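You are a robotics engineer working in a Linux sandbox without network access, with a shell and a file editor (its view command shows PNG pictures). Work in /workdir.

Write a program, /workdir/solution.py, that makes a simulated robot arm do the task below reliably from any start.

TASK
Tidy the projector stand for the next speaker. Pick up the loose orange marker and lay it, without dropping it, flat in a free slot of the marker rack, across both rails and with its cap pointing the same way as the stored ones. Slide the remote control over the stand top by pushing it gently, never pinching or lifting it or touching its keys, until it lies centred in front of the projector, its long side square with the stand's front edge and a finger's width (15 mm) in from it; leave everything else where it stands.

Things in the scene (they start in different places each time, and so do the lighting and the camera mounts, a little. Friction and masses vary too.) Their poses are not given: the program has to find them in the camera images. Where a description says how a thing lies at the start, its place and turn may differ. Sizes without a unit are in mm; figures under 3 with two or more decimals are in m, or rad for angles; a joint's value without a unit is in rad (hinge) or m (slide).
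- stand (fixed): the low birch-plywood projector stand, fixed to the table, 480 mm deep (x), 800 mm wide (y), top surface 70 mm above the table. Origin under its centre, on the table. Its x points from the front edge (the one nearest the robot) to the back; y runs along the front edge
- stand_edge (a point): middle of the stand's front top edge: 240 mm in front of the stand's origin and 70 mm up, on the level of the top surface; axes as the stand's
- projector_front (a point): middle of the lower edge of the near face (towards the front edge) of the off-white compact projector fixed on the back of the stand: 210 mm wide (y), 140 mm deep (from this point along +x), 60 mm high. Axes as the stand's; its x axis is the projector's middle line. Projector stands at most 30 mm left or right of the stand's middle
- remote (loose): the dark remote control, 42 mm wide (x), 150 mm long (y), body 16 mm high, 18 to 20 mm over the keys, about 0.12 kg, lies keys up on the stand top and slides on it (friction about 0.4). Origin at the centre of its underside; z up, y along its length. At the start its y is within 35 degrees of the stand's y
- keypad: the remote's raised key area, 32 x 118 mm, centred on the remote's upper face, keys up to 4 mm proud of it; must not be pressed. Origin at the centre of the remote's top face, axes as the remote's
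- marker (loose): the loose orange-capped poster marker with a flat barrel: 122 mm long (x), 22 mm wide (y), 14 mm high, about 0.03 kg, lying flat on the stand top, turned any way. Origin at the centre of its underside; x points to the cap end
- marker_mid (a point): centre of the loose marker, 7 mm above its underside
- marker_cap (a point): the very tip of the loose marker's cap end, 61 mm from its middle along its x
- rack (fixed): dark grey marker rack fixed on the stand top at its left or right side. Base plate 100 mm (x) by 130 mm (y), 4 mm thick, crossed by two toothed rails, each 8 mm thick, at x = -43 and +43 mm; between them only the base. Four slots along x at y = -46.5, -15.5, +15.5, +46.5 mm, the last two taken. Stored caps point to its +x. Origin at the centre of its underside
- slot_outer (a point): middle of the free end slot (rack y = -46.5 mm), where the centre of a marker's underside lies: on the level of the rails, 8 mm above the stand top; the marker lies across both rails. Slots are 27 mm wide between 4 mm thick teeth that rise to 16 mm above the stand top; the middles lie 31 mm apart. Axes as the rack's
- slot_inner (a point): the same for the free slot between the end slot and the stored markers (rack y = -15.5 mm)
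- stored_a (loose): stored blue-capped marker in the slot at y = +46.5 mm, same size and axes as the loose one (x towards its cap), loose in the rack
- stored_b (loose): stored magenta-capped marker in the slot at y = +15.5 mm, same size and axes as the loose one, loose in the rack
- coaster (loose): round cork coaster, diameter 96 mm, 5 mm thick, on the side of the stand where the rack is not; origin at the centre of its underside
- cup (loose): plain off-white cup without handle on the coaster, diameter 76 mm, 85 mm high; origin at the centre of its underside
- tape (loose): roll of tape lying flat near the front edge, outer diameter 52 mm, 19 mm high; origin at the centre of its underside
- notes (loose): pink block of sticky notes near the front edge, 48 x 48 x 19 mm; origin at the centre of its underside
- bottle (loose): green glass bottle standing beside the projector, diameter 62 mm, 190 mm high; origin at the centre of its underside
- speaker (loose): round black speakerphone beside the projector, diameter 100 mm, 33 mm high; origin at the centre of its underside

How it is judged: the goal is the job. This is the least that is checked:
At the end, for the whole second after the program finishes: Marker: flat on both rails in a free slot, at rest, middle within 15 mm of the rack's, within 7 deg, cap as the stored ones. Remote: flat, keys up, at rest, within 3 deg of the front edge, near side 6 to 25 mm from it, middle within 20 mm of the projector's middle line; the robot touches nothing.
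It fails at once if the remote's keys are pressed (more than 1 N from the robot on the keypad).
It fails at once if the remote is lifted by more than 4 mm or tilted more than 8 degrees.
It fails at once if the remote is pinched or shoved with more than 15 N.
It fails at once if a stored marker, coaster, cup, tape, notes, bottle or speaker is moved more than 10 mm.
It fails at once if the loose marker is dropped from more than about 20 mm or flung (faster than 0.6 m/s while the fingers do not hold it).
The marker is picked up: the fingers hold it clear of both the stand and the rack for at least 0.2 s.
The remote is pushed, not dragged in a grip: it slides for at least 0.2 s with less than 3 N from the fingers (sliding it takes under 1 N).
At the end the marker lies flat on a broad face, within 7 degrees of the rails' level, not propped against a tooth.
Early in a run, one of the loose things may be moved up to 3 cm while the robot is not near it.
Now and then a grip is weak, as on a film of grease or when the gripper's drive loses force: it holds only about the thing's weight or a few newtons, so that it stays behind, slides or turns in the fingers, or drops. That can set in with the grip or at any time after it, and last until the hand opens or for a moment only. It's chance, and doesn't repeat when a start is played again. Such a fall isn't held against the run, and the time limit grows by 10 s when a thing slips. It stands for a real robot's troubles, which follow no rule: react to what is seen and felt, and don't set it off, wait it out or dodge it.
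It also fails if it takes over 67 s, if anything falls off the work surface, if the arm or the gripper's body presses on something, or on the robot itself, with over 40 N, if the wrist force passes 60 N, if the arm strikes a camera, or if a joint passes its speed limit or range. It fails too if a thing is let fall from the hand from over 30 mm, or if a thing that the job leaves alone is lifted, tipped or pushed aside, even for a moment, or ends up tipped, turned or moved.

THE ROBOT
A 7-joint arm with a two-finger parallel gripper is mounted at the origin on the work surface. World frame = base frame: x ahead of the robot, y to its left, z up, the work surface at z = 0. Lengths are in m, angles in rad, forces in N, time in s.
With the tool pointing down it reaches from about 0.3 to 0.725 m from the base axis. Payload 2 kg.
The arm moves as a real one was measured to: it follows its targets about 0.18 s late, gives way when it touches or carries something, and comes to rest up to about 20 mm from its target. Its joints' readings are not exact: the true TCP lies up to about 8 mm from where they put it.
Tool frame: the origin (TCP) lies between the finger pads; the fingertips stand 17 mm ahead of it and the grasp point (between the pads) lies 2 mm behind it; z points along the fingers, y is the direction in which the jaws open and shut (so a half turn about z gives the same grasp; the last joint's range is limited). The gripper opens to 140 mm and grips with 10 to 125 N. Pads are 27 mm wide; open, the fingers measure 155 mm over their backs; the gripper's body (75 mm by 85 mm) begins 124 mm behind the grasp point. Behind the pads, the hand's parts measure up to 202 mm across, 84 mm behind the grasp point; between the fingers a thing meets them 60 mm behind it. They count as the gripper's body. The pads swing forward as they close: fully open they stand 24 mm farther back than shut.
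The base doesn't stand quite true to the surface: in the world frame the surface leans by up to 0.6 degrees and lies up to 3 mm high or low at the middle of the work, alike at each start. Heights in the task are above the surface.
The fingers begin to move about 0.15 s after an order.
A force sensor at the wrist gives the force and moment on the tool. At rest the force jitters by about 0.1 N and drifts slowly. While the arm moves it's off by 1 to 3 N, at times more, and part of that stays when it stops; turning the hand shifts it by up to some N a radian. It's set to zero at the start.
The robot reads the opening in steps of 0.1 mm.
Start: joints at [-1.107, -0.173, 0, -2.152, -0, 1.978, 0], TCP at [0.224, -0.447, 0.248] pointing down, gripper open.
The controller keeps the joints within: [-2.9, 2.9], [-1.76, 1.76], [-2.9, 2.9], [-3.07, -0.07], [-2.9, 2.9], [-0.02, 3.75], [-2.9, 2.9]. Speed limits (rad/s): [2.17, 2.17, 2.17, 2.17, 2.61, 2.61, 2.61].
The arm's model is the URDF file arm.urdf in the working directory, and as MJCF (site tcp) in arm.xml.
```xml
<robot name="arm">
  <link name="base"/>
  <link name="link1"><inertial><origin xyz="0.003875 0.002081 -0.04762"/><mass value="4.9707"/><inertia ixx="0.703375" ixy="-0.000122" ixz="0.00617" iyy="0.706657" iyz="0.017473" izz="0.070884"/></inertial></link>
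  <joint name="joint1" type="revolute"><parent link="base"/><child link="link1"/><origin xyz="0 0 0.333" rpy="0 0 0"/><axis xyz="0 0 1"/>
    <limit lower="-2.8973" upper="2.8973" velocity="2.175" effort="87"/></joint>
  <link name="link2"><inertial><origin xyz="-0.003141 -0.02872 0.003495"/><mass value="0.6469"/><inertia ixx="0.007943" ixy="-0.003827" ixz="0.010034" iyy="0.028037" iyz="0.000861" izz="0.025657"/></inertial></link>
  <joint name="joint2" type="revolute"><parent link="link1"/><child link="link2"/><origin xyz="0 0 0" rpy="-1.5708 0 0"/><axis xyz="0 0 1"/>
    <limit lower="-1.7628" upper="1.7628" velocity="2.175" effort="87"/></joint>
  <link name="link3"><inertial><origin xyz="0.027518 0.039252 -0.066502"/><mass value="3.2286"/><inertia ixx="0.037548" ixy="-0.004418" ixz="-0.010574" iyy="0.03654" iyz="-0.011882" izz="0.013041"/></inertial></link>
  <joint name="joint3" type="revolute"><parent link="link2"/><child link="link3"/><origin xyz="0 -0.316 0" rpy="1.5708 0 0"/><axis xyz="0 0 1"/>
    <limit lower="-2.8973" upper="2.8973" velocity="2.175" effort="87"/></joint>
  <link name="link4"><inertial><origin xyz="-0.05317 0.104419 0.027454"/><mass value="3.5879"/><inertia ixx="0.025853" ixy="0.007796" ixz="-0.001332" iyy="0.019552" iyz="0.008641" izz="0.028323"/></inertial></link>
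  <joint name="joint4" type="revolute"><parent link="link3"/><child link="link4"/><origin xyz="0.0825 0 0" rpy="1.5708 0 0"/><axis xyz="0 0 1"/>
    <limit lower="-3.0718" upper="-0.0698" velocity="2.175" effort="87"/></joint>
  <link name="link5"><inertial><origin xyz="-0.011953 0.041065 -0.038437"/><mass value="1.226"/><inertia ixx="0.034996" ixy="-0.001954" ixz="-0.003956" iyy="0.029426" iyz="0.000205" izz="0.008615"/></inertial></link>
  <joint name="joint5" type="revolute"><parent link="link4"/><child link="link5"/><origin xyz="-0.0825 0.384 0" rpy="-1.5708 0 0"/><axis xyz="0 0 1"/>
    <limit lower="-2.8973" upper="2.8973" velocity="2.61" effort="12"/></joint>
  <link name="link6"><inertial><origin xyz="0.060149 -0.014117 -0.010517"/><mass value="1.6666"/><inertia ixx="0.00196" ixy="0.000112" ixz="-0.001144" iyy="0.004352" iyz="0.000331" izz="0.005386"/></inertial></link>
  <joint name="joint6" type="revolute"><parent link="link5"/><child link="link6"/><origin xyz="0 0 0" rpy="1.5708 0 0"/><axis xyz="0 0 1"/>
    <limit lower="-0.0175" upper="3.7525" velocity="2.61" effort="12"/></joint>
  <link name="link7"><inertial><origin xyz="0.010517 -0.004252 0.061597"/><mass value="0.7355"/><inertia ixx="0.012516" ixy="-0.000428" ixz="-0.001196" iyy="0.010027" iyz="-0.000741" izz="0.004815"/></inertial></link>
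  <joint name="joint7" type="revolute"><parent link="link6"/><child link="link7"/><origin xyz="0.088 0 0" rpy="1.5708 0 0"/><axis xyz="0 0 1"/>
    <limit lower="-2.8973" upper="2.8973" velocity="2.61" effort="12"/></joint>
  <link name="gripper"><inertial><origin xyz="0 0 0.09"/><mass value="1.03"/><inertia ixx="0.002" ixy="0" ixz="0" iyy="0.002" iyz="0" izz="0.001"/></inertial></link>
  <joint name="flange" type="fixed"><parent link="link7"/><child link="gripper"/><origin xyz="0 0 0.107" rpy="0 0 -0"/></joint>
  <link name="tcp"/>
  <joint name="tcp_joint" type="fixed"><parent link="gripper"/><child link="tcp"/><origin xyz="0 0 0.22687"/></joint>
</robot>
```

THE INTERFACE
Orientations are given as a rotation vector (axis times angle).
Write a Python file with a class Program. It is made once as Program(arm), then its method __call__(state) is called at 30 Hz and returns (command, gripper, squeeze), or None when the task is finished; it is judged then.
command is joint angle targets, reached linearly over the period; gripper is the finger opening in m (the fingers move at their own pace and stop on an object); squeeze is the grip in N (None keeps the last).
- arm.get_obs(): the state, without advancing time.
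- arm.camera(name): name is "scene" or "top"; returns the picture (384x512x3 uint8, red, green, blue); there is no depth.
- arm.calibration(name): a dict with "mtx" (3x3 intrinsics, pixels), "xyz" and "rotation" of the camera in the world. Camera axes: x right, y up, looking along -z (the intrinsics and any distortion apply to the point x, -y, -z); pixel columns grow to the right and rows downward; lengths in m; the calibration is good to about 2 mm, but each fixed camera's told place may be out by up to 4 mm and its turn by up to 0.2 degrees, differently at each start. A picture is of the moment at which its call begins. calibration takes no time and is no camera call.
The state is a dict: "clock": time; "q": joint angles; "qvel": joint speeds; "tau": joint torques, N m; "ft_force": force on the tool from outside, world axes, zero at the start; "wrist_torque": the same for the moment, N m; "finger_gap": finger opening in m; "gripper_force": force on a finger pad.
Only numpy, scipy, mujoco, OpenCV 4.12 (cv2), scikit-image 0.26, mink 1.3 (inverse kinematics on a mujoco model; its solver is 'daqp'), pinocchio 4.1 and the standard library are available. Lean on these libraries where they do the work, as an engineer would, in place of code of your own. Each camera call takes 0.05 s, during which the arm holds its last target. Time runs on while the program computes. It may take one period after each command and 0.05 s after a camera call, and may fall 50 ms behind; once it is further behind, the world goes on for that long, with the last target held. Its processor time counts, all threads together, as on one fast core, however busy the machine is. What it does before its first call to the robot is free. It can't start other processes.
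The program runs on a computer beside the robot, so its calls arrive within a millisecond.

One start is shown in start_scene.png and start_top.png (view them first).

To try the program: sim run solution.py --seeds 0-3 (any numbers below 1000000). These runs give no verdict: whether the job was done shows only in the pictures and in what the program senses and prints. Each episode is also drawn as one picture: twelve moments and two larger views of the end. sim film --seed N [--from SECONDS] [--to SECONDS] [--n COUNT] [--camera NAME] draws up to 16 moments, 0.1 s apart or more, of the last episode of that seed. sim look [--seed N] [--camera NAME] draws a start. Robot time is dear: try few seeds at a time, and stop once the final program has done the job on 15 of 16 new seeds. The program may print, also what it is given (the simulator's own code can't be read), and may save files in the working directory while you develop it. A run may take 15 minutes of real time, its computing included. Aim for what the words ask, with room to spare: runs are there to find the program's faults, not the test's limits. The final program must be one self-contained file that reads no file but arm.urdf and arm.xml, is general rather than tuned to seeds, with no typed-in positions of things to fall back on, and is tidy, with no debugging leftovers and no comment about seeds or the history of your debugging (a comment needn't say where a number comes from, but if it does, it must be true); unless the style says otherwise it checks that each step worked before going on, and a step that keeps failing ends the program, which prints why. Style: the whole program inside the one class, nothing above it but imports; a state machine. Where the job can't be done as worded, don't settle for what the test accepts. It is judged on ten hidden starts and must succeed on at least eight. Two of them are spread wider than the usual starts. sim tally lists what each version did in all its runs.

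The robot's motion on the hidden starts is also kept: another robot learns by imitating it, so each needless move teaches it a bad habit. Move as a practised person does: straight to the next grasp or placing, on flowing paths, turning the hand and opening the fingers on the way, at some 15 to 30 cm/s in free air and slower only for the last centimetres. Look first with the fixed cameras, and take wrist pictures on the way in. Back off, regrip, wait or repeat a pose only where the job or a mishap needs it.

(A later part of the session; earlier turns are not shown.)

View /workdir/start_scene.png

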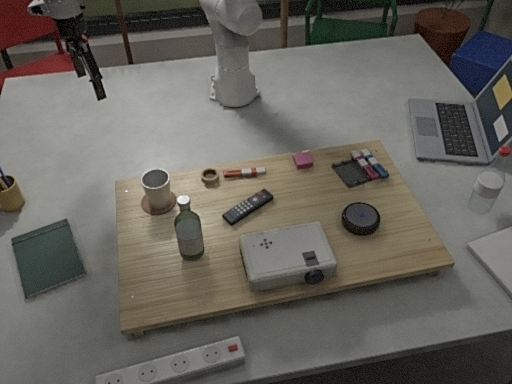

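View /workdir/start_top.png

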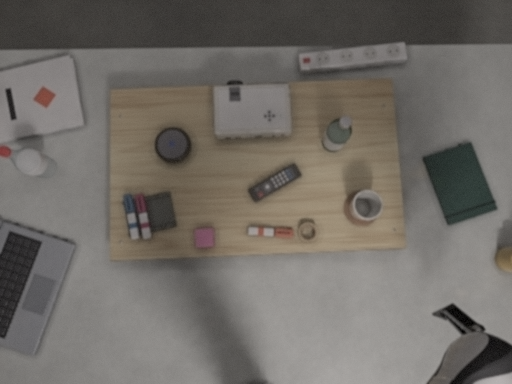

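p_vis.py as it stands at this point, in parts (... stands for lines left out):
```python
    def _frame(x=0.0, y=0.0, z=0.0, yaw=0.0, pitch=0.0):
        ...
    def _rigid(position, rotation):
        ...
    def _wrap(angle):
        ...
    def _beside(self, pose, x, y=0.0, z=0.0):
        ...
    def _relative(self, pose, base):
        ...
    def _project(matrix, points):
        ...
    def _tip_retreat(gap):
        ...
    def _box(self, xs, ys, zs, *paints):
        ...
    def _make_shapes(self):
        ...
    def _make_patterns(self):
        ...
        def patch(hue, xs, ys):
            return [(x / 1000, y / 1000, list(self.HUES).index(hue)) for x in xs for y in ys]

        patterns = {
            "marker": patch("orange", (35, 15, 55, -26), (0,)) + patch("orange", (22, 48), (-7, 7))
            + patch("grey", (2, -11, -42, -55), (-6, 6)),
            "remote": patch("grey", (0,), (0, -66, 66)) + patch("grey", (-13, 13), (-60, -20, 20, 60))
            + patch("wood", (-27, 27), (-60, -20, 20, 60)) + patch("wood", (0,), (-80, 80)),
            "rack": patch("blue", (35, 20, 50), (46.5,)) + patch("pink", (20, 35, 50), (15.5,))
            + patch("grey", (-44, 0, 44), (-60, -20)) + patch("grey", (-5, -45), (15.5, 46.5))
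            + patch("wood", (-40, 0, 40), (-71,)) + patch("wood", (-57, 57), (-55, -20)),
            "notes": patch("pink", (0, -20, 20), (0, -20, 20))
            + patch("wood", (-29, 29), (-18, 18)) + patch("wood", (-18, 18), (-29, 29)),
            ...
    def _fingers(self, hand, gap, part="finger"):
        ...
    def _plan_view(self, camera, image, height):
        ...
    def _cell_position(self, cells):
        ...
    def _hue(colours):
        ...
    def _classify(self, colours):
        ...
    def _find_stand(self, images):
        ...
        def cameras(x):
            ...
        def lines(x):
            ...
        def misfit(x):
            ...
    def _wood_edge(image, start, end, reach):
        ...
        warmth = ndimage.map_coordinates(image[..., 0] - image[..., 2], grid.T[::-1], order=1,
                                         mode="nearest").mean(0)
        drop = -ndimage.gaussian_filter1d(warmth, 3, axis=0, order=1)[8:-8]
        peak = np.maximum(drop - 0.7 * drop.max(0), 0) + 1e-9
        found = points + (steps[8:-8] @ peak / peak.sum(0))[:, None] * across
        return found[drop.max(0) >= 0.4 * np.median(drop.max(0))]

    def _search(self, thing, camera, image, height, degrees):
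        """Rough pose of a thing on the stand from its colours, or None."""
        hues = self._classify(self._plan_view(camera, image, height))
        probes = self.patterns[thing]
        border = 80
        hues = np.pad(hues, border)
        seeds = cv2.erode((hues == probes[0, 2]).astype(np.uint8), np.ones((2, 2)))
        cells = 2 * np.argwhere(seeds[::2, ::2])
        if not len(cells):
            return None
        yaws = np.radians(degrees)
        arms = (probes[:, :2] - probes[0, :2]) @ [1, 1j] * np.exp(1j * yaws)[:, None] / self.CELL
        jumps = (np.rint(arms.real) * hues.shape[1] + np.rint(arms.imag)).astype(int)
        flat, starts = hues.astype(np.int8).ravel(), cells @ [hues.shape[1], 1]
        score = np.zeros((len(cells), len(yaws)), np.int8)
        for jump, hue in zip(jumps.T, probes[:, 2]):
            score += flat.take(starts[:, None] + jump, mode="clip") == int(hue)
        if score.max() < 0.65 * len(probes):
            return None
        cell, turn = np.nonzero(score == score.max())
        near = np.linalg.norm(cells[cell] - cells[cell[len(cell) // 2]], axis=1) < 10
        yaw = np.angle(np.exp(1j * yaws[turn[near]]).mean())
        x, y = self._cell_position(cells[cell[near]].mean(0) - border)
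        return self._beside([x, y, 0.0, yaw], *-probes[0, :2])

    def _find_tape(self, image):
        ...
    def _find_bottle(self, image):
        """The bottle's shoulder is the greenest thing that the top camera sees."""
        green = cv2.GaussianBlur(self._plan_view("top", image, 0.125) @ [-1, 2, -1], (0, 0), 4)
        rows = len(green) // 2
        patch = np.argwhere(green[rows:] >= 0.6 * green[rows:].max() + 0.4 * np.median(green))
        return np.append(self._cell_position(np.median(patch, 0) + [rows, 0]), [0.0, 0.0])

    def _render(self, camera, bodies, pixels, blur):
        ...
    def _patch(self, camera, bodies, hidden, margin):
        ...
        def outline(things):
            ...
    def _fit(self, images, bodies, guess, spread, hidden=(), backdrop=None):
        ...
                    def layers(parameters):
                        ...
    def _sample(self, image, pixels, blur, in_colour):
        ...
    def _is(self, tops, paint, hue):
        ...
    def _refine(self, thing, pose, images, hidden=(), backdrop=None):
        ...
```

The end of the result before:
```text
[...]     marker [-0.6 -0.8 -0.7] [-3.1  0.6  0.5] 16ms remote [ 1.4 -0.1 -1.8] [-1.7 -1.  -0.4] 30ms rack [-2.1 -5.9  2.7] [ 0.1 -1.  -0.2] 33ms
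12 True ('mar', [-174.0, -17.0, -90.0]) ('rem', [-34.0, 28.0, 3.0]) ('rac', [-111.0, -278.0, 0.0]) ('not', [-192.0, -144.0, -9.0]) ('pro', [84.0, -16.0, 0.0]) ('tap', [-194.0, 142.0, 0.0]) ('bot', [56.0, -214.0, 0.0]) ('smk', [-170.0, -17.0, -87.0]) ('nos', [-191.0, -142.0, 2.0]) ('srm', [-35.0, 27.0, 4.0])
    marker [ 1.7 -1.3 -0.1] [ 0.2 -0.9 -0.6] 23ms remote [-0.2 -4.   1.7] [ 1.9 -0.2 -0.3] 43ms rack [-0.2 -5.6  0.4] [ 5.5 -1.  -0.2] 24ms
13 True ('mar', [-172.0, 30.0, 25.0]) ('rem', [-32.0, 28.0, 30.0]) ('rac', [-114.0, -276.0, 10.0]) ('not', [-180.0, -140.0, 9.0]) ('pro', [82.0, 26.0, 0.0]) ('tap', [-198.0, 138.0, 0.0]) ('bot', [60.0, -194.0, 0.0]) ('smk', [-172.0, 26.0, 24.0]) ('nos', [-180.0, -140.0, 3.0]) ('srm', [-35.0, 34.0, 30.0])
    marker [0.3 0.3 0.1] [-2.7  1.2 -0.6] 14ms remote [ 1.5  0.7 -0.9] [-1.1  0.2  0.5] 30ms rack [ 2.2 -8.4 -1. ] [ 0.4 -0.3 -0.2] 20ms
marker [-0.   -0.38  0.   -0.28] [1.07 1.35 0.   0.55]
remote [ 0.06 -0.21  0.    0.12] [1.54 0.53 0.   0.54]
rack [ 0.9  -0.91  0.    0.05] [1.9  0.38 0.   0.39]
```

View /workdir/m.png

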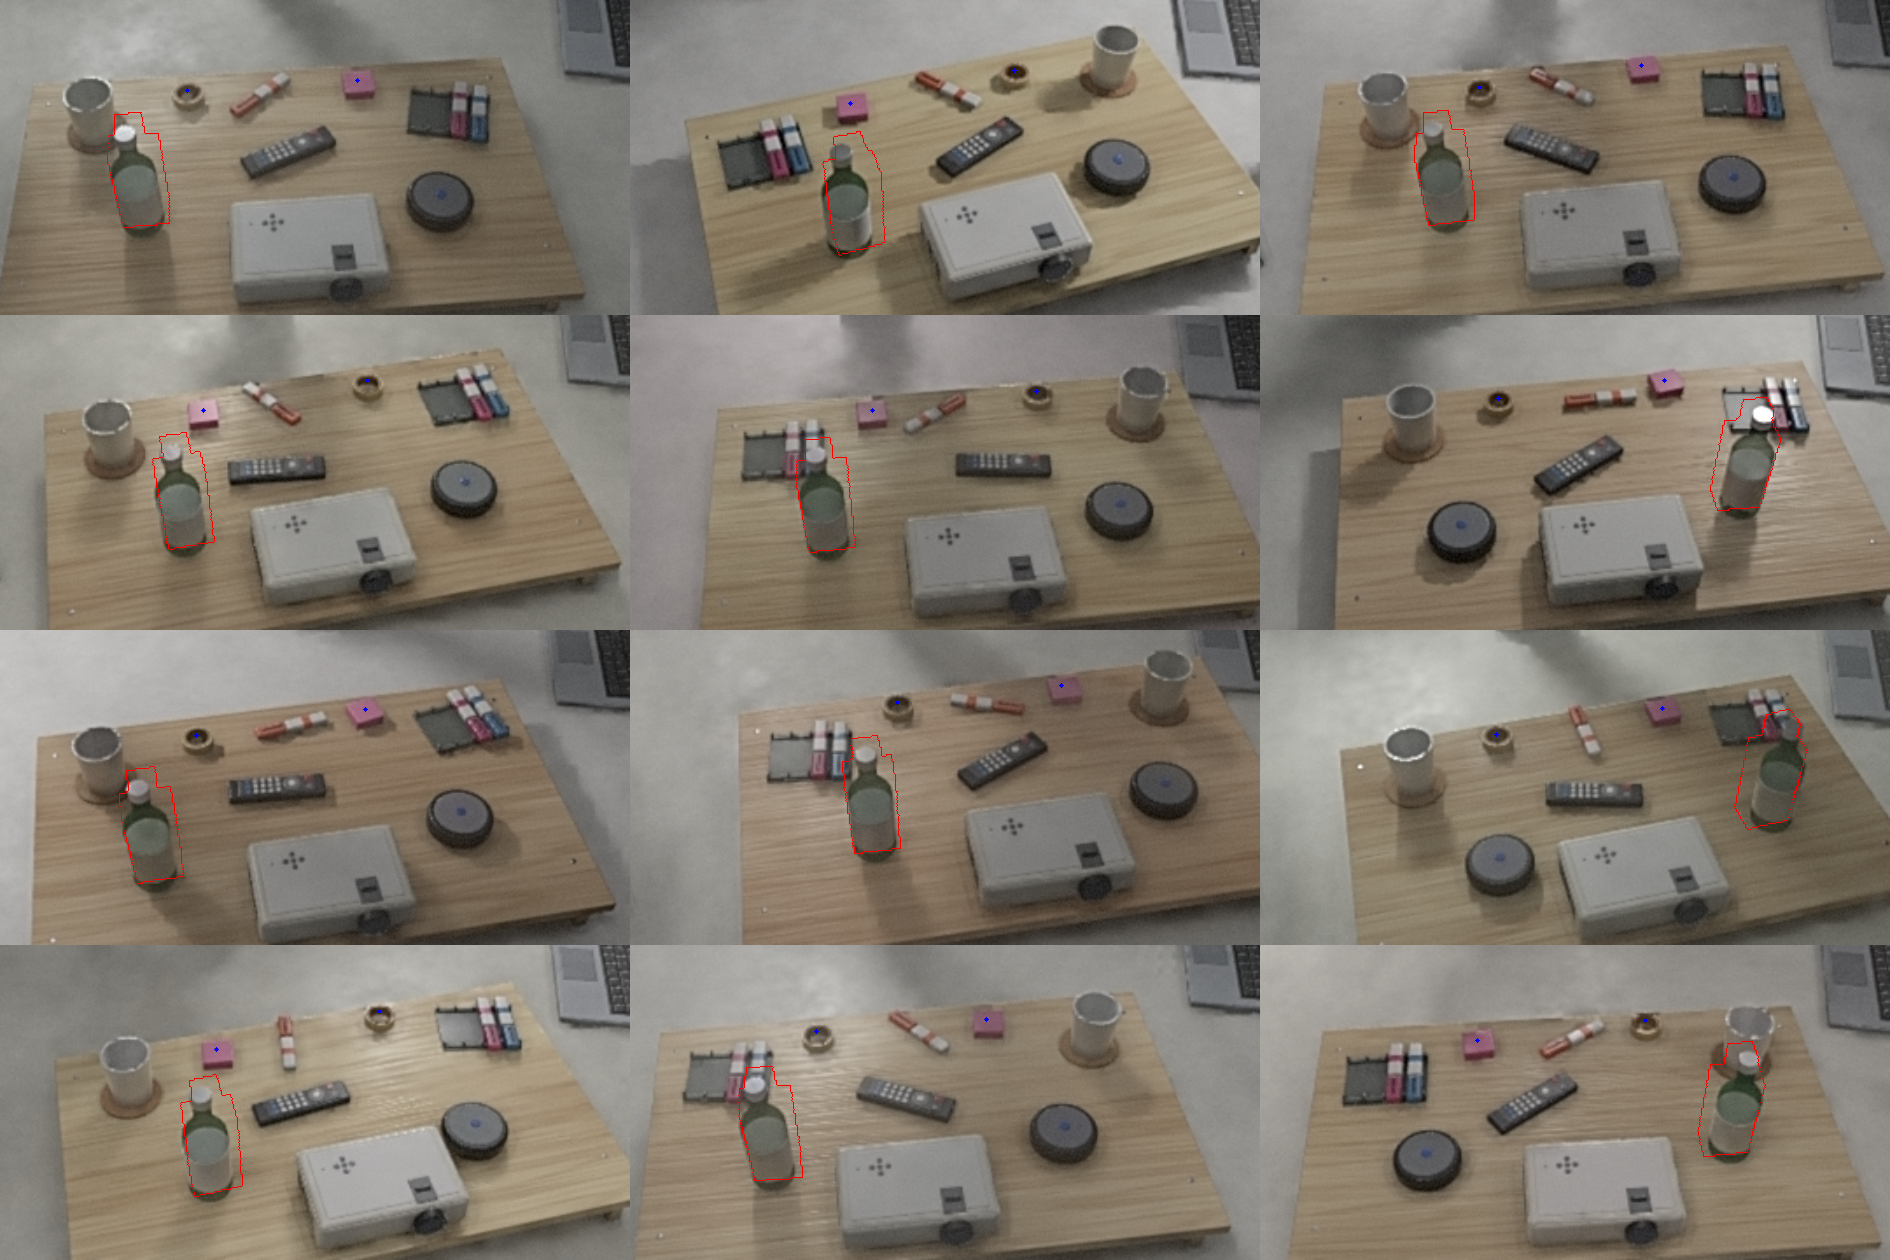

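```bash
cd /workdir; python - <<'E'
s=open('p_vis.py').read()
s=s.replace('image, 0.125)','image, 0.095)')
s=s.replace('''            "stored":''','''            "notes": [box((-24, 24), (-24, 24), (0, 19), "cap")],
            "stored":''')
s=s.replace('''patch("pink", (0, -20, 20), (0, -20, 20))
            + patch("wood", (-29, 29), (-18, 18)) + patch("wood", (-18, 18), (-29, 29)),''','''patch("pink", (0, -15, 15), (0, -15, 15))
            + patch("pink", (-21, 21), (0,)) + patch("pink", (0,), (-21, 21))
            + patch("wood", (-36, 36), (0,)) + patch("wood", (0,), (-36, 36)),''')
s=s.replace('''def _search(self, thing, camera, image, height, degrees):
        """Rough pose of a thing on the stand from its colours, or None."""
''','''def _search(self, thing, camera, image, lift=0.0):
        """Rough pose of a thing anywhere on the stand from its colours, or None."""
        height, degrees = self.SEARCHES[thing]
''').replace("self._plan_view(camera, image, height))\n        probes","self._plan_view(camera, image, height + lift))\n        probes").replace("self._beside([x, y, 0.0, yaw], *-probes","self._beside([x, y, lift, yaw], *-probes")
open('p_vis.py','w').write(s)
s=open('p_head.py').read()
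s+='''    # Height of each thing's colours, and the turns tried in degrees
    SEARCHES = {"marker": (0.012, range(0, 360, 6)), "remote": (0.013, range(-60, 61, 5)),
                "rack": (0.01, range(0, 360, 5)), "notes": (0.017, [0]), "projector": (0.06, [0])}
'''
open('p_head.py','w').write(s)
E
cat > p_sm.py <<'E'

    def __init__(self, arm):
        self.arm = arm
        self.shapes, self.patterns = self._make_shapes(), self._make_patterns()
        self.model = mujoco.MjModel.from_xml_path("arm.xml")
        self.data = mujoco.MjData(self.model)
        self.ik = mink.Configuration(self.model)
        self.tool_task = mink.FrameTask("tcp", "site", position_cost=1.0, orientation_cost=1.0)
        self.elbow_task = mink.PostureTask(self.model, cost=[0, 0, 0.05, 0, 0, 0, 0])

        self.obs = None
        self.opening = 0.14
        self.paths = None              # per axis: polynomial, its start and end time
        self.history = []              # recent (time, joint reference, its speed)
        self.load = self.JOINT_LOAD.copy()
        self.lead = 0.0                # extra look-ahead before the hold of a camera call
        self.offset = np.zeros(4)      # true hand pose less the one the joints tell
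        self.height_known = False
        self.pitch, self.slide, self.sink = 0.0, 0.0, 0.0  # of the marker in the fingers
        self.visits = {}

        self.states = {"survey": self._survey, "reach": self._reach, "grasp": self._grasp,
                       "carry": self._carry, "seat": self._seat, "release": self._release,
                       "put down": self._put_down, "find marker": self._find_marker,
                       "get behind": self._get_behind, "push": self._push,
                       "withdraw": self._withdraw}
        self.state, self.steps = "survey", self._survey()

    def __call__(self, state):
        self.obs = state
        while self.state is not None:
            try:
                next(self.steps)
            except StopIteration as finished:
                self._enter(finished.value)
            else:
                if self._now() < self.TIME_LIMIT:
                    return self._servo(), self.opening, self.SQUEEZE
                self._enter(self._give_up("out of time"))
        return None

    def _enter(self, state):
        self.visits[state] = self.visits.get(state, 0) + 1
        if self.visits[state] > self.TRIES:
            state = self._give_up(f"'{state}' has been tried {self.TRIES} times without success")
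        self.state = state
        self.steps = self.states[state]() if state else None

    def _give_up(self, reason):
        """Says why the program stops; no state follows."""
        print(f"Stopped in state '{self.state}': {reason}.")

    # ------------------------------------------------------------------ states: the marker

    def _survey(self):
        """Finds the stand and all that is on it before the arm hides anything."""
        images = {camera: self._picture(camera) for camera in ("top", "scene")}
        if not self._find_stand(images):
            return self._give_up("the stand's edges were not found")
        top = images["top"]
        found = {thing: self._search(thing, "top", top) for thing in self.SEARCHES}
        found["tape"] = self._find_tape(images["scene"])
        missing = [thing for thing, pose in found.items() if pose is None]
        if missing:
            return self._give_up("not found: " + ", ".join(missing))
        self.projector, self.tape = found["projector"], found["tape"]
        self.bottle = [("bottle", self._frame(*self._find_bottle(top)))]
        self.marker, self.remote, self.notes = (
            self._refine(thing, found[thing], {"top": top})[0]
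            for thing in ("marker", "remote", "notes"))
        self.rack = found["rack"]
        for _ in range(2):
            hidden = self.bottle + [("stored", self._frame(*self.rack))]
            self.rack, _ = self._refine("rack", self.rack, images, hidden)
        self.slot = self._beside(self.rack, 0.0, self.FREE_SLOTS[0], self.RAIL_TOP)
        self.backdrop = self._without(images["scene"], [("marker", self._frame(*self.marker)),
                                                        ("remote", self._frame(*self.remote))])
        self.obs = self.arm.get_obs()
        self.ik.update(self.obs["q"])
        self.paths = [(Polynomial([value]), 0.0, 0.0) for value in self._told_pose()]
        yield
        return "reach"

    def _reach(self):
        """Goes above the marker, looking on the way in case it has been moved."""
        self.opening = self.RACK_OPENING if self._over_rack(self.marker) else self.GRASP_OPENING
        self._head_for_marker(self._travel_time(self.marker))
        while True:
            left = self._time_left(self.FLAT)
            last = left < 1.1
            yield from self._wait(left - 0.4 if last else min(left - 0.95, 0.7))
            image = yield from self._look("scene")
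            if last:
                self._locate_fingers(image)
            if self.marker[2] > 0:  # not on the stand itself: one camera cannot place it
                seen = self.marker
            else:
                seen = self._locate_marker({"scene": image})
            if seen is None:
                return "find marker"
            change = self._relative(seen, self.marker)
            if np.hypot(*change[:2]) > 0.006 or abs(change[3]) > 0.1:
                self.marker = seen
                self._head_for_marker(max(self._time_left(self.FLAT), 0.9))
            elif last:
                self._steer(self.FLAT, self.marker, 0.55)
                return "grasp"

    def _head_for_marker(self, duration):
        self._steer(self.FLAT, self.marker, duration)
        self._steer_height(max(self.marker[2] + 0.025, 0.035), duration,
                           -0.04 * (self._hand()[2] > 0.07))

    def _grasp(self):
        """Comes down around the marker until the tips touch the stand, then grips just above it."""
        retreat = self._tip_retreat(self.opening)
        on_stand = self.marker[2] == 0
        level = self.marker[2] + (-retreat if on_stand else self.GRIP_HEIGHT)
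        doubt = 0.004 if self.height_known else 0.011
        yield from self._wait(self._time_left(self.FLAT) - 0.3)
        touched = yield from self._feel_down(level + doubt, level - 2 * doubt * on_stand)
        height = self._hand()[2]
        if on_stand and (not touched or height - level > 1.2 * doubt + 0.001):
            return "find marker"
        if on_stand:
            self.offset[2] += level - height
            self.height_known, height = True, level
        if touched:
            height += retreat + self.GRIP_HEIGHT
            self._steer_height(height, 0.25)
        self.opening = 0.0
        yield from self._wait(1.0, until=lambda: self.obs["gripper_force"] > 0.6 * self.SQUEEZE)
        if not self._holding():
            return "find marker"
        self.pitch, self.slide = 0.0, 0.0
        self.sink = height - self.marker[2]
        return "carry"

    def _carry(self):
        """Takes the marker over the low things to just above the free end slot."""
        height = self.TRAVEL_HEIGHT + self.marker[2]
        self._steer_height(height, 0.55)
        yield from self._wait(0.25, until=self._lost)
        if self._lost():
            return "find marker"
        self._steer(self.FLAT, self._placing_pose(), self._travel_time(self.slot))
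        for left in (self._time_left(self.FLAT) - 0.3, 0.9, 0.45):
            if left > self._time_left(self.FLAT):
                continue
            yield from self._wait(self._time_left(self.FLAT) - left, until=self._lost)
            mishap = yield from self._check_held()
            if mishap:
                return mishap
            self._steer(self.FLAT, self._placing_pose(), max(self._time_left(self.FLAT), 0.45))
        self._steer_height(self._resting_height(self.TOOTH_TOP) + 0.007, 0.6)
        yield from self._wait(0.5, until=self._lost)
        return "seat"

    def _seat(self):
        """Lines the marker up with the slot by sight and lowers it; touch tells rails from teeth."""
        self.seated = False
        for shift in (0.0, 0.0, 0.0025, -0.0025):
            for _ in range(4):
                mishap = yield from self._check_held()
                if mishap:
                    return mishap
                target = self._beside(self._placing_pose(), 0.0, shift)
                error = self._relative(self._hand(), target)
                self._steer(self.FLAT, target, 0.35)
                if abs(error[1]) + 0.047 * abs(error[3]) < 0.0025:
                    break
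                yield from self._wait(0.4)
            rails, teeth = self._resting_height(self.RAIL_TOP), self._resting_height(self.TOOTH_TOP)
            touched = yield from self._feel_down(teeth + 0.004, rails - 0.006)
            if self._lost():
                return "find marker"
            if not touched or self._hand()[2] < (rails + teeth) / 2 + 0.0005:
                self.seated = True
                break
            if shift >= 0:
                self._steer_height(self._hand()[2] + 0.004, 0.25)
                yield from self._wait(0.25)
        return "release"

    def _release(self):
        """Lets go, rises, and checks that the marker lies in the slot."""
        self.opening = self.RACK_OPENING
        yield from self._wait(0.6, until=lambda: self.obs["finger_gap"] > self.MARKER_WIDTH + 0.004)
        self._steer_height(self.TRAVEL_HEIGHT + 0.008, 0.55)
        top = yield from self._look("top")
        self._update_things(top)
        yield from self._wait(0.1)
        image = yield from self._look("scene")
        self.marker, tops = self._refine("held", self.slot, {"scene": image},
                                         self._in_the_way(), self.backdrop)
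        if self.seated and not self._is(tops, "cap", "wood") and self._racked(self.marker, 0.005):
            return "get behind"
        return "find marker"

    def _put_down(self):
        """The marker has turned or slid in the fingers: lays it where it was, for a new grasp."""
        spot = np.array([self.remote_goal()[0] + 0.03, self.projector[1], 0.0, self._hand()[3]])
        self._steer_height(self.TRAVEL_HEIGHT + self.MARKER_HALF_LENGTH * abs(np.sin(self.pitch)), 0.4)
        self._steer(self.FLAT, spot, self._travel_time(spot))
        yield from self._wait(self._time_left(self.FLAT) - 0.2, until=self._lost)
        if not self._lost():
            yield from self._feel_down(self._resting_height(0.004), -0.004)
        return "find marker"

    def _find_marker(self):
        """After a mishap: opens, rises and finds the marker again."""
        self.opening = self.RACK_OPENING
        self._brake(self.FLAT)
        yield from self._wait(0.3)
        self._steer_height(max(self._hand()[2], 0.055), 0.55)
        yield from self._wait(0.6)
        marker = self._locate_marker({"scene": (yield from self._look("scene"))})
        if marker is None or not self._lies_clear(marker):
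            marker = yield from self._look_from_aside()
        if marker is None:
            return self._give_up("the marker is nowhere to be seen on the stand")
        self.marker = marker
        return "get behind" if self._racked(marker, 0.003) else "reach"

    def _look_from_aside(self):
        """Clears the top camera's view, so that both cameras give the marker's height too."""
        side, y = np.sign(self.rack[1]), self._hand()[1]
        y += -0.26 * side if y * side > 0.1 else 0.28 * side
        aside = np.array([-0.2, y, 0.0, 0.0])
        self._steer(self.FLAT, aside, self._travel_time(aside))
        yield from self._wait(self._time_left(self.FLAT) - 0.15)
        images = {camera: self._picture(camera) for camera in ("top", "scene")}
        rough = self._search("marker", "top", images["top"], 0.008)
        if rough is None:
            return None
        pose, _ = self._fit(images, lambda p: [("held", self._frame(*p))], np.append(rough, 0.0),
                            [0.01, 0.01, 0.012, 0.15, 0.15], self._in_the_way(), self.backdrop)
        if pose[2] < 0.004 and not self._over_rack(pose):
            pose[2] = 0.0
        return pose[:4]

    # ------------------------------------------------------------------ states: the remote

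    def _get_behind(self):
        """Brings the spread fingertips down just behind the remote's far side."""
        reach = self.REMOTE_HALF[0] + self.PAD_HALF_WIDTH
        for clearance, self.opening in ((0.014, self.PUSH_OPENING), (0.011, 0.06), (0.009, 0.04)):
            start = self._beside(self.remote, reach + clearance)
            corners = [self._beside(start, self.PAD_HALF_WIDTH, side * (self.opening / 2 + 0.008))
                       for side in (-1, 1)]
            if max(corner[0] for corner in corners) < self.projector[0] - 0.008:
                break
        duration = self._travel_time(start)
        self._steer((1, 3), start, duration)
        # Going across before going back keeps the hand away from the bottle.
        across = abs(self._hand()[1] - start[1])
        yield from self._wait(0.25 * duration if across > 0.15 else 0.0)
        self._steer((0,), start, self._time_left(self.FLAT))
        yield from self._wait(self._time_left(self.FLAT) - 0.3)
        level = self.PUSH_HEIGHT - self._tip_retreat(self.opening)
        if (yield from self._feel_down(level + 0.003, level)):
            if self._hand()[2] > level + 0.006:
                return "withdraw"
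            self.offset[2] += level - self.PUSH_HEIGHT - self._hand()[2]
            self._steer_height(level, 0.3)
        return "push"

    def _push(self):
        """Pushes with both fingertips, planning the rest of the way anew from each picture."""
        goal, reach = self.remote_goal(), self.REMOTE_HALF[0] + self.PAD_HALF_WIDTH
        for _ in range(25):
            image = yield from self._look("scene")
            hand = self._locate_pushed(image)
            if hand is None or np.linalg.norm(self.obs["ft_force"][:2] - self.calm[:2]) > 8.0:
                break
            left = self.remote[0] - goal[0]
            if left < 0.002:
                break
            # Where the remote lies, or will lie, against the fingers
            lean = self._relative(self.remote, hand)
            lean[0] = max(lean[0], -reach - 0.002) if lean[0] > -reach - 0.006 else -reach
            now = self._beside(self._reference(), *lean[:2])
            ahead = now[0] - goal[0]
            if ahead < 0.003:
                goal_hand = self._beside([goal[0], now[1], 0.0, goal[3]], *-lean[:2])
                self._steer(self.FLAT, goal_hand, 0.4)
                yield from self._wait(0.55)
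                continue
            route = self._plan_push(now, goal)
            hands = np.array([self._beside(pose, *-lean[:2]) for pose in route])
            step = 0.7 * self.PUSH_SPEED
            if ahead < 1.1 * step:
                duration = max(1.9 * ahead / self.PUSH_SPEED, 0.45)
                self._steer(self.FLAT, hands[-1], duration)
                if duration < 0.9:
                    yield from self._wait(duration + 0.05)
                    if ahead > 0.008:
                        break
            else:
                point, beyond = (np.array([np.interp(s, now[0] - route[:, 0], axis) for axis in hands.T])
                                 for s in (step - 0.006, step + 0.006))
                self._steer(self.FLAT, (point + beyond) / 2, 0.7,
                            (beyond - point) / 0.012 * self.PUSH_SPEED)
            yield from self._wait(0.33 if self._time_left(self.FLAT) > 0 else 0.0)
        return "withdraw"

    def _withdraw(self):
        """Backs off the remote, rises, and checks where it lies."""
        self._steer(self.FLAT, self._beside(self._reference(), 0.012), 0.5)
        yield from self._wait(0.15)
        self._steer_height(self.TRAVEL_HEIGHT, 0.6)
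        yield from self._wait(0.65)
        image = yield from self._look("scene")
        if self._locate_pushed(image) is None:
            rough = self._search("remote", "scene", image)
            if rough is None:
                return self._give_up("the remote is not to be seen")
            self.remote, _ = self._refine("remote", rough, {"scene": image}, self._in_the_way())
        error = self._relative(self.remote, self.remote_goal())
        if error[0] > 0.006 or (error[0] > -0.003 and abs(error[3]) > 0.035):
            return "get behind"
        if error[0] < -0.007 or abs(error[1]) > 0.017 or abs(error[3]) > 0.045:
            return self._give_up("the remote is off its place where a push from behind cannot mend it")
        return None

    def remote_goal(self):
        x = -self.STAND_DEPTH / 2 + self.EDGE_GAP + self.REMOTE_HALF[0]
        return np.array([x, self.projector[1], 0.0, 0.0])

    def _plan_push(self, start, goal, legs=9):
        """Poses for the remote: turning gently, hardly moving sideways, clear of tape and notes."""
        xs = np.linspace(start[0], goal[0], legs + 1)
        leg = xs[0] - xs[1]
        ring = 0.026 * np.exp(1j * np.linspace(0, 2 * np.pi, 12, endpoint=False))
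        square = 0.024 * np.array([1, 1 + 1j, 1j, -1 + 1j, -1, -1 - 1j, -1j, 1 - 1j])
        rims = np.r_[self.tape[:2] @ [1, 1j] + ring,
                     self.notes[:2] @ [1, 1j] + square * np.exp(1j * self.notes[3])]
        room = self.REMOTE_HALF + 0.008
        ending = np.clip(1 - (xs - goal[0]) / 0.03, 0, 1)

        def route(p):
            yaws = np.r_[start[3], p[legs:], goal[3]]
            course = (yaws[1:] + yaws[:-1]) / 2 + p[:legs]
            return start[1] - leg * np.r_[0, np.cumsum(np.tan(course))], yaws

        def cost(p):
            ys, yaws = route(p)
            local = (rims - (xs + 1j * ys)[1:, None]) * np.exp(-1j * yaws[1:, None])
            overlap = np.maximum(room[1] - np.abs(local.imag), 0) \
                * np.clip((room[0] - np.abs(local.real)) / 0.008 + 1, 0, 1)
            weight = np.sqrt(leg / 0.15)
            return np.r_[weight * p[:legs] / 0.12, weight * np.diff(yaws) / leg / 5.0,
                         weight * ending * yaws / 0.03, (ys[-1] - goal[1]) / 0.004,
                         overlap.max(1) / 0.003]

        limits = np.r_[np.full(legs, 0.35), np.full(legs - 1, 0.7)]
        best = least_squares(cost, np.zeros(2 * legs - 1), bounds=(-limits, limits), max_nfev=8).x
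        ys, yaws = route(best)
        return np.column_stack([xs, ys, np.zeros(legs + 1), yaws])

    # ------------------------------------------------------------------ watching the work

    def _picture(self, camera):
        self.obs = self.arm.get_obs()
        if self.paths:
            self.pictured = self._told_pose(), self.obs["finger_gap"]
        image = np.float32(self.arm.camera(camera))
        self.obs = self.arm.get_obs()
        return image

    def _look(self, camera):
        """Takes a picture on the move; the command before it makes up for the hold."""
        self.lead = 0.04
        yield
        self.lead = 0.0
        return self._picture(camera)

    def _pictured_fingers(self, offset, part="finger"):
        told, gap = self.pictured
        return self._fingers(told + offset, gap, part)

    def _in_the_way(self):
        return self.bottle + [body for part in ("finger", "knuckle")
                              for body in self._pictured_fingers(self.offset, part)]

    def _without(self, image, bodies):
        """The scene picture with these bodies and their shadows painted out."""
        mask = np.zeros(image.shape[:2], np.uint8)
        columns, rows, _ = self._patch("scene", bodies, [], 4)
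        mask[rows, columns] = 1
        return np.float32(cv2.inpaint(np.uint8(image), mask, 3, cv2.INPAINT_TELEA))

    def _locate_marker(self, images):
        """Pose of the marker if it is seen lying on the stand."""
        rough = self._search("marker", "scene", images["scene"])
        pose, tops = self._refine("marker", self.marker if rough is None else rough, images,
                                  self._in_the_way())
        return pose if self._is(tops, "cap", "orange") else None

    def _locate_fingers(self, image):
        """Corrects the hand's place from the picture of its fingers."""
        hidden = self._pictured_fingers(self.offset, "knuckle") + self.bottle \
            + [("marker", self._frame(*self.marker))]
        shift, _ = self._fit({"scene": image},
                             lambda p: self._pictured_fingers(np.r_[p, self.offset[2:]]),
                             self.offset[:2], [0.005, 0.005], hidden, self.backdrop)
        if np.linalg.norm(shift) < 0.016:
            self.offset[:2] = shift

    def _check_held(self):
        """Corrects the poses of hand and held marker from a picture; names the state for a mishap."""
        if self._lost():
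            return "find marker"
        image = yield from self._look("scene")

        def bodies(p):
            offset = np.array([p[0], p[1], self.offset[2], p[2]])
            hand = self._frame(*(self.pictured[0] + offset))
            marker = hand @ self._frame(z=0.007 - self.sink, pitch=p[4]) @ self._frame(p[3], z=-0.007)
            return [("held", marker)] + self._pictured_fingers(offset)

        guess = np.r_[self.offset[[0, 1, 3]], self.slide, self.pitch]
        hidden = self._pictured_fingers(self.offset, "knuckle") + self.bottle
        p, _ = self._fit({"scene": image}, bodies, guess, [0.003, 0.003, 0.01, 0.004, 0.06],
                         hidden, self.backdrop)
        if self._lost():
            return "find marker"
        self.offset[[0, 1, 3]], self.slide, self.pitch = p[:3], p[3], p[4]
        return "put down" if abs(self.pitch) > 0.2 or abs(self.slide) > 0.025 else None

    def _locate_pushed(self, image):
        """Updates remote and hand from one picture; gives the hand's pose in it, or None."""
        told = self.pictured[0]
        hand, reach = told + self.offset, self.REMOTE_HALF[0] + self.PAD_HALF_WIDTH
        guess = self.remote
        if self.state == "push" and self._relative(guess, hand)[0] > -reach:
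            guess = self._beside(hand, -reach, self.sideways)

        def bodies(p):
            return [("remote", self._frame(p[0], p[1], 0.0, p[2]))] \
                + self._pictured_fingers(np.r_[p[3:], self.offset[2:]])

        p, tops = self._fit({"scene": image}, bodies, np.r_[guess[[0, 1, 3]], self.offset[:2]],
                            [0.008, 0.008, 0.1, 0.003, 0.003],
                            self._pictured_fingers(self.offset, "knuckle"), self.backdrop)
        if not self._is(tops, "keypad", "grey"):
            return None
        self.remote, self.offset[:2] = np.array([p[0], p[1], 0.0, p[2]]), p[3:]
        self.sideways = self._relative(self.remote, told + self.offset)[1]
        return told + self.offset

    def _update_things(self, top):
        """The remote may have been moved since the survey."""
        rough = self._search("remote", "top", top)
        if rough is not None:
            pose, tops = self._refine("remote", rough, {"top": top})
            if self._is(tops, "keypad", "grey") and np.linalg.norm((pose - self.remote)[:2]) < 0.06:
                self.remote = pose
        self.sideways = 0.0

    def _holding(self):
        return abs(self.obs["finger_gap"] - self.MARKER_WIDTH) < 0.004

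    def _lost(self):
        return not self._holding()

    def _resting_height(self, level):
        """Height of the hand at which the held marker first meets a rail at this level."""
        return level + self.sink + self.slide * np.sin(self.pitch) + 0.047 * abs(np.sin(self.pitch))

    def _placing_pose(self):
        return self._beside(self.slot, -np.clip(self.slide, -0.018, 0.018))

    def _racked(self, marker, play):
        errors = [self._relative(marker, self._beside(self.rack, 0.0, y, self.RAIL_TOP))
                  for y in self.FREE_SLOTS]
        return any(np.all(np.abs(error) < [0.012, play, 0.003, 0.08]) for error in errors)

    def _over_rack(self, marker):
        return np.all(np.abs(self._relative(marker, self.rack)[:2]) < [0.07, 0.085])

    def _lies_clear(self, marker):
        """Whether no part of the marker can be resting on another thing."""
        points = [self._beside(marker, x) for x in np.linspace(-0.06, 0.06, 7)]
        things = ((self.rack, (0.085, 0.08)), (self.notes, (0.05, 0.034)),
                  (self.tape, (0.05, 0.034)), (self.remote, (0.045, 0.085)))
        return not any(np.all(np.abs(self._relative(point, pose)[:2]) < size)
                       for pose, size in things for point in points)

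    # ------------------------------------------------------------------ motion

    def _now(self):
        return self.obs["clock"]

    def _wait(self, seconds, until=lambda: False):
        end = self._now() + seconds
        while self._now() < end and not until():
            yield

    def _told_pose(self):
        """The hand's pose according to the joints."""
        self.data.qpos[:] = self.obs["q"]
        mujoco.mj_kinematics(self.model, self.data)
        tcp = self.data.site("tcp")
        axes = tcp.xmat.reshape(3, 3)
        tip = np.linalg.solve(self.stand, np.append(tcp.xpos + self.TIP_AHEAD * axes[:, 2], 1.0))
        ahead = self.stand[:3, :3].T @ axes[:, 0]
        q = self.obs["q"]
        turn = q[0] + q[2] - q[6]  # roughly the yaw, with its whole turns
        return np.append(tip[:3], turn + self._wrap(np.arctan2(ahead[1], ahead[0]) - turn))

    def _hand(self):
        return self._told_pose() + self.offset

    def _along(self, axis, time, order=0):
        """An axis's reference or its derivative; after its end a path keeps its last speed."""
        curve, start, end = self.paths[axis]
        if time <= end:
            return curve.deriv(order)(time - start)
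        speed = curve.deriv()(end - start)
        return (curve(end - start) + speed * (time - end), speed, 0.0)[order]

    def _reference(self):
        return np.array([self._along(axis, self._now()) for axis in range(4)]) + self.offset

    def _time_left(self, axes):
        return max(self.paths[axis][2] for axis in axes) - self._now()

    def _hand_yaw(self, pose):
        """The pose's yaw with the whole turns that keep the last joint nearest its middle."""
        x, y = (self.stand @ [pose[0], pose[1], 0.0, 1.0])[:2]
        middle = np.arctan2(y, x) - np.arctan2(self.stand[1, 0], self.stand[0, 0])
        present = self._along(3, self._now())
        nearest = present + self._wrap(pose[3] - present)
        return nearest if abs(nearest - middle) < np.pi + 0.1 else middle + self._wrap(pose[3] - middle)

    def _travel_time(self, pose):
        here = self._reference()
        distance = np.linalg.norm((pose - here)[:2])
        (x0, y0), (x1, y1) = ((self.stand @ [p[0], p[1], 0.0, 1.0])[:2] for p in (here, pose))
        turn = self._hand_yaw(pose) - here[3] - np.arctan2(y1, x1) + np.arctan2(y0, x0)
        return 0.3 + max(distance / self.TRAVEL_SPEED, abs(turn) / self.TURN_SPEED, 0.4)

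    def _steer(self, axes, pose, duration, speed=(0.0, 0.0, 0.0, 0.0)):
        """Blends these axes from their present motion into a minimum-jerk path to the pose."""
        goal = np.append(pose[:3], self._hand_yaw(pose)) - self.offset
        for axis in axes:
            self._blend(axis, goal[axis], duration, speed[axis])

    def _steer_height(self, height, duration, speed=0.0):
        self._blend(2, height - self.offset[2], duration, speed)

    def _brake(self, axes, duration=0.4):
        for axis in axes:
            position, speed = (self._along(axis, self._now(), order) for order in (0, 1))
            self._blend(axis, position + speed * duration / 2, duration, 0.0)

    def _blend(self, axis, goal, duration, end_speed):
        now, t = self._now(), duration
        position, speed, acceleration = (self._along(axis, now, order) for order in range(3))
        begun = Polynomial([position, speed, acceleration / 2])
        rest = np.linalg.solve([[1, 1, 1], [3, 4, 5], [6, 12, 20]],
                               [goal - begun(t), (end_speed - begun.deriv()(t)) * t,
                                -acceleration * t * t]) / t ** np.arange(3, 6)
        self.paths[axis] = Polynomial(np.r_[begun.coef, rest]), now, now + duration

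    def _feel_down(self, slow_from, lowest):
        """Descends, slowly for the last part, until something pushes back; says whether it did."""
        drop = self._reference()[2] - slow_from
        if drop > 0.001:
            self._steer_height(slow_from, min(drop / self.TOUCH_SPEED * 1.6, 0.35 + drop / 0.12),
                               -self.TOUCH_SPEED)
        else:
            self._steer_height(self._reference()[2] - 0.002, 0.18, -self.TOUCH_SPEED)
        forces = [self.obs["ft_force"]]
        while self._reference()[2] > lowest + 0.002:
            yield
            self.calm = np.median(forces[-12:], axis=0)
            fast = abs(self._along(2, self._now() - self.DELAY, 1)) > 1.5 * self.TOUCH_SPEED
            if self.obs["ft_force"][2] - self.calm[2] > self.TOUCH_FORCE * (1 + fast):
                self.paths[2] = Polynomial([self._told_pose()[2]]), 0.0, 0.0
                return True
            forces.append(self.obs["ft_force"])
        self._steer_height(lowest, 0.18)
        return False

    def _joints_for(self, time):
        """Joint angles that hold the hand upright on its path at this time."""
        x, y, z, yaw = (self._along(axis, time) for axis in range(4))
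        position = (self.stand @ [x, y, z, 1.0])[:3] + [0.0, 0.0, self.TIP_AHEAD]
        yaw += np.arctan2(self.stand[1, 0], self.stand[0, 0])
        turn = mink.SO3.from_z_radians(yaw) @ mink.SO3.from_x_radians(np.pi)
        self.tool_task.set_target(mink.SE3.from_rotation_and_translation(turn, position))
        # Swinging the elbow out makes up for what the last joint's range lacks.
        wrist = np.arctan2(position[1], position[0]) - yaw
        lacking = np.sign(wrist) * 0.1 * np.logaddexp(0.0, (abs(wrist) - 2.7) / 0.1)
        self.elbow_task.set_target(np.eye(7)[2] * self.ELBOW_SWING * lacking)
        for _ in range(3):
            self.ik.integrate_inplace(mink.solve_ik(self.ik, [self.tool_task, self.elbow_task], 1.0,
                                                    "daqp", damping=1e-6, limits=[]), 1.0)
        return self.ik.q

    def _servo(self):
        """Joint targets that make the soft, late arm follow the path, a fixed delay behind."""
        now, h = self._now(), 0.02
        before, q, after = (self._joints_for(now + k * h) for k in (-1, 0, 1))
        speed, acceleration = (after - before) / (2 * h), (after - 2 * q + before) / h ** 2
        period = min(now - self.history[-1][0], 0.1) if self.history else 0.0
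        self.history = self.history[-8:] + [np.r_[now, q, speed]]
        past = np.array(self.history)
        due = np.array([np.interp(now - self.DELAY, past[:, 0], column) for column in past.T[1:]])
        error, speed_error = due[:7] - self.obs["q"], due[7:] - self.obs["qvel"]

        self.data.qpos[:] = q
        mujoco.mj_forward(self.model, self.data)
        jacobian, inertial = np.zeros((6, 7)), np.zeros(7)
        mujoco.mj_jacBody(self.model, self.data, jacobian[:3], jacobian[3:],
                          self.model.body("gripper").id)
        mujoco.mj_mulM(self.model, self.data, inertial, acceleration)
        stiffness = (jacobian.T * self.FLANGE_STIFFNESS) @ jacobian + self.JOINT_STIFFNESS
        damping = (jacobian.T * self.FLANGE_DAMPING) @ jacobian + self.JOINT_DAMPING
        self.load = np.clip(self.load + 2.0 * period * stiffness @ error,
                            self.JOINT_LOAD - 3 * self.JOINT_FRICTION,
                            self.JOINT_LOAD + 3 * self.JOINT_FRICTION)
        friction = self.JOINT_FRICTION * np.tanh(speed / 0.006 + error / 0.004)
        torque = damping @ speed + inertial + friction + self.load
        target = q + self.lead * speed + 0.7 * error + 0.08 * speed_error \
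            + np.linalg.solve(stiffness, torque)
        return np.clip(target, *(self.model.jnt_range + [0.02, -0.02]).T)
E
sed -i 's/^    TIME_LIMIT, TRIES.*/    TIME_LIMIT, TRIES = 65.0, 5\n    ELBOW_SWING = 1.0/' p_head.py
cat > build.sh <<'E'
cat p_head.py p_sm.py p_vis.py > solution.py
E
sh build.sh
python - <<'E'
exec(open('solution.py').read())
np.set_printoptions(suppress=True,precision=2,linewidth=200)
import time
for sw in(-2,-1,1,2):
  for x in (.44,.52):
    p=Program(None); p.ELBOW_SWING=sw; p.stand=np.eye(4); p.ik.update(np.array([0,.2,0,-2.3,0,2.5,0]))
    t=time.time()
    for yaw in np.linspace(0,3.24,100):
        p.paths=[(Polynomial([v]),0,0) for v in(x,0,.07,yaw)]; q=p._joints_for(1)
    print(sw,x,q,(time.time()-t)*10)
E
```

```text
-2 0.44 [-1.06 -0.28  1.08 -2.55  0.36  2.39 -3.51] 0.5396342277526855
-2 0.52 [-1.08  0.17  1.08 -2.3  -0.21  2.36 -3.09] 0.5202651023864746
-1 0.44 [-0.53 -0.16  0.54 -2.56  0.12  2.42 -3.33] 0.5256533622741699
-1 0.52 [-0.54  0.09  0.54 -2.3  -0.07  2.38 -3.19] 0.5281305313110352
1 0.44 [ 0.53 -0.16 -0.54 -2.56 -0.12  2.42 -3.15] 0.5043506622314453
1 0.52 [ 0.54  0.09 -0.54 -2.3   0.07  2.38 -3.29] 0.5173373222351074
2 0.44 [ 1.06 -0.28 -1.08 -2.55 -0.36  2.39 -2.97] 0.5207467079162598
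2 0.52 [ 1.08  0.17 -1.08 -2.3   0.21  2.36 -3.39] 0.5209779739379883
```

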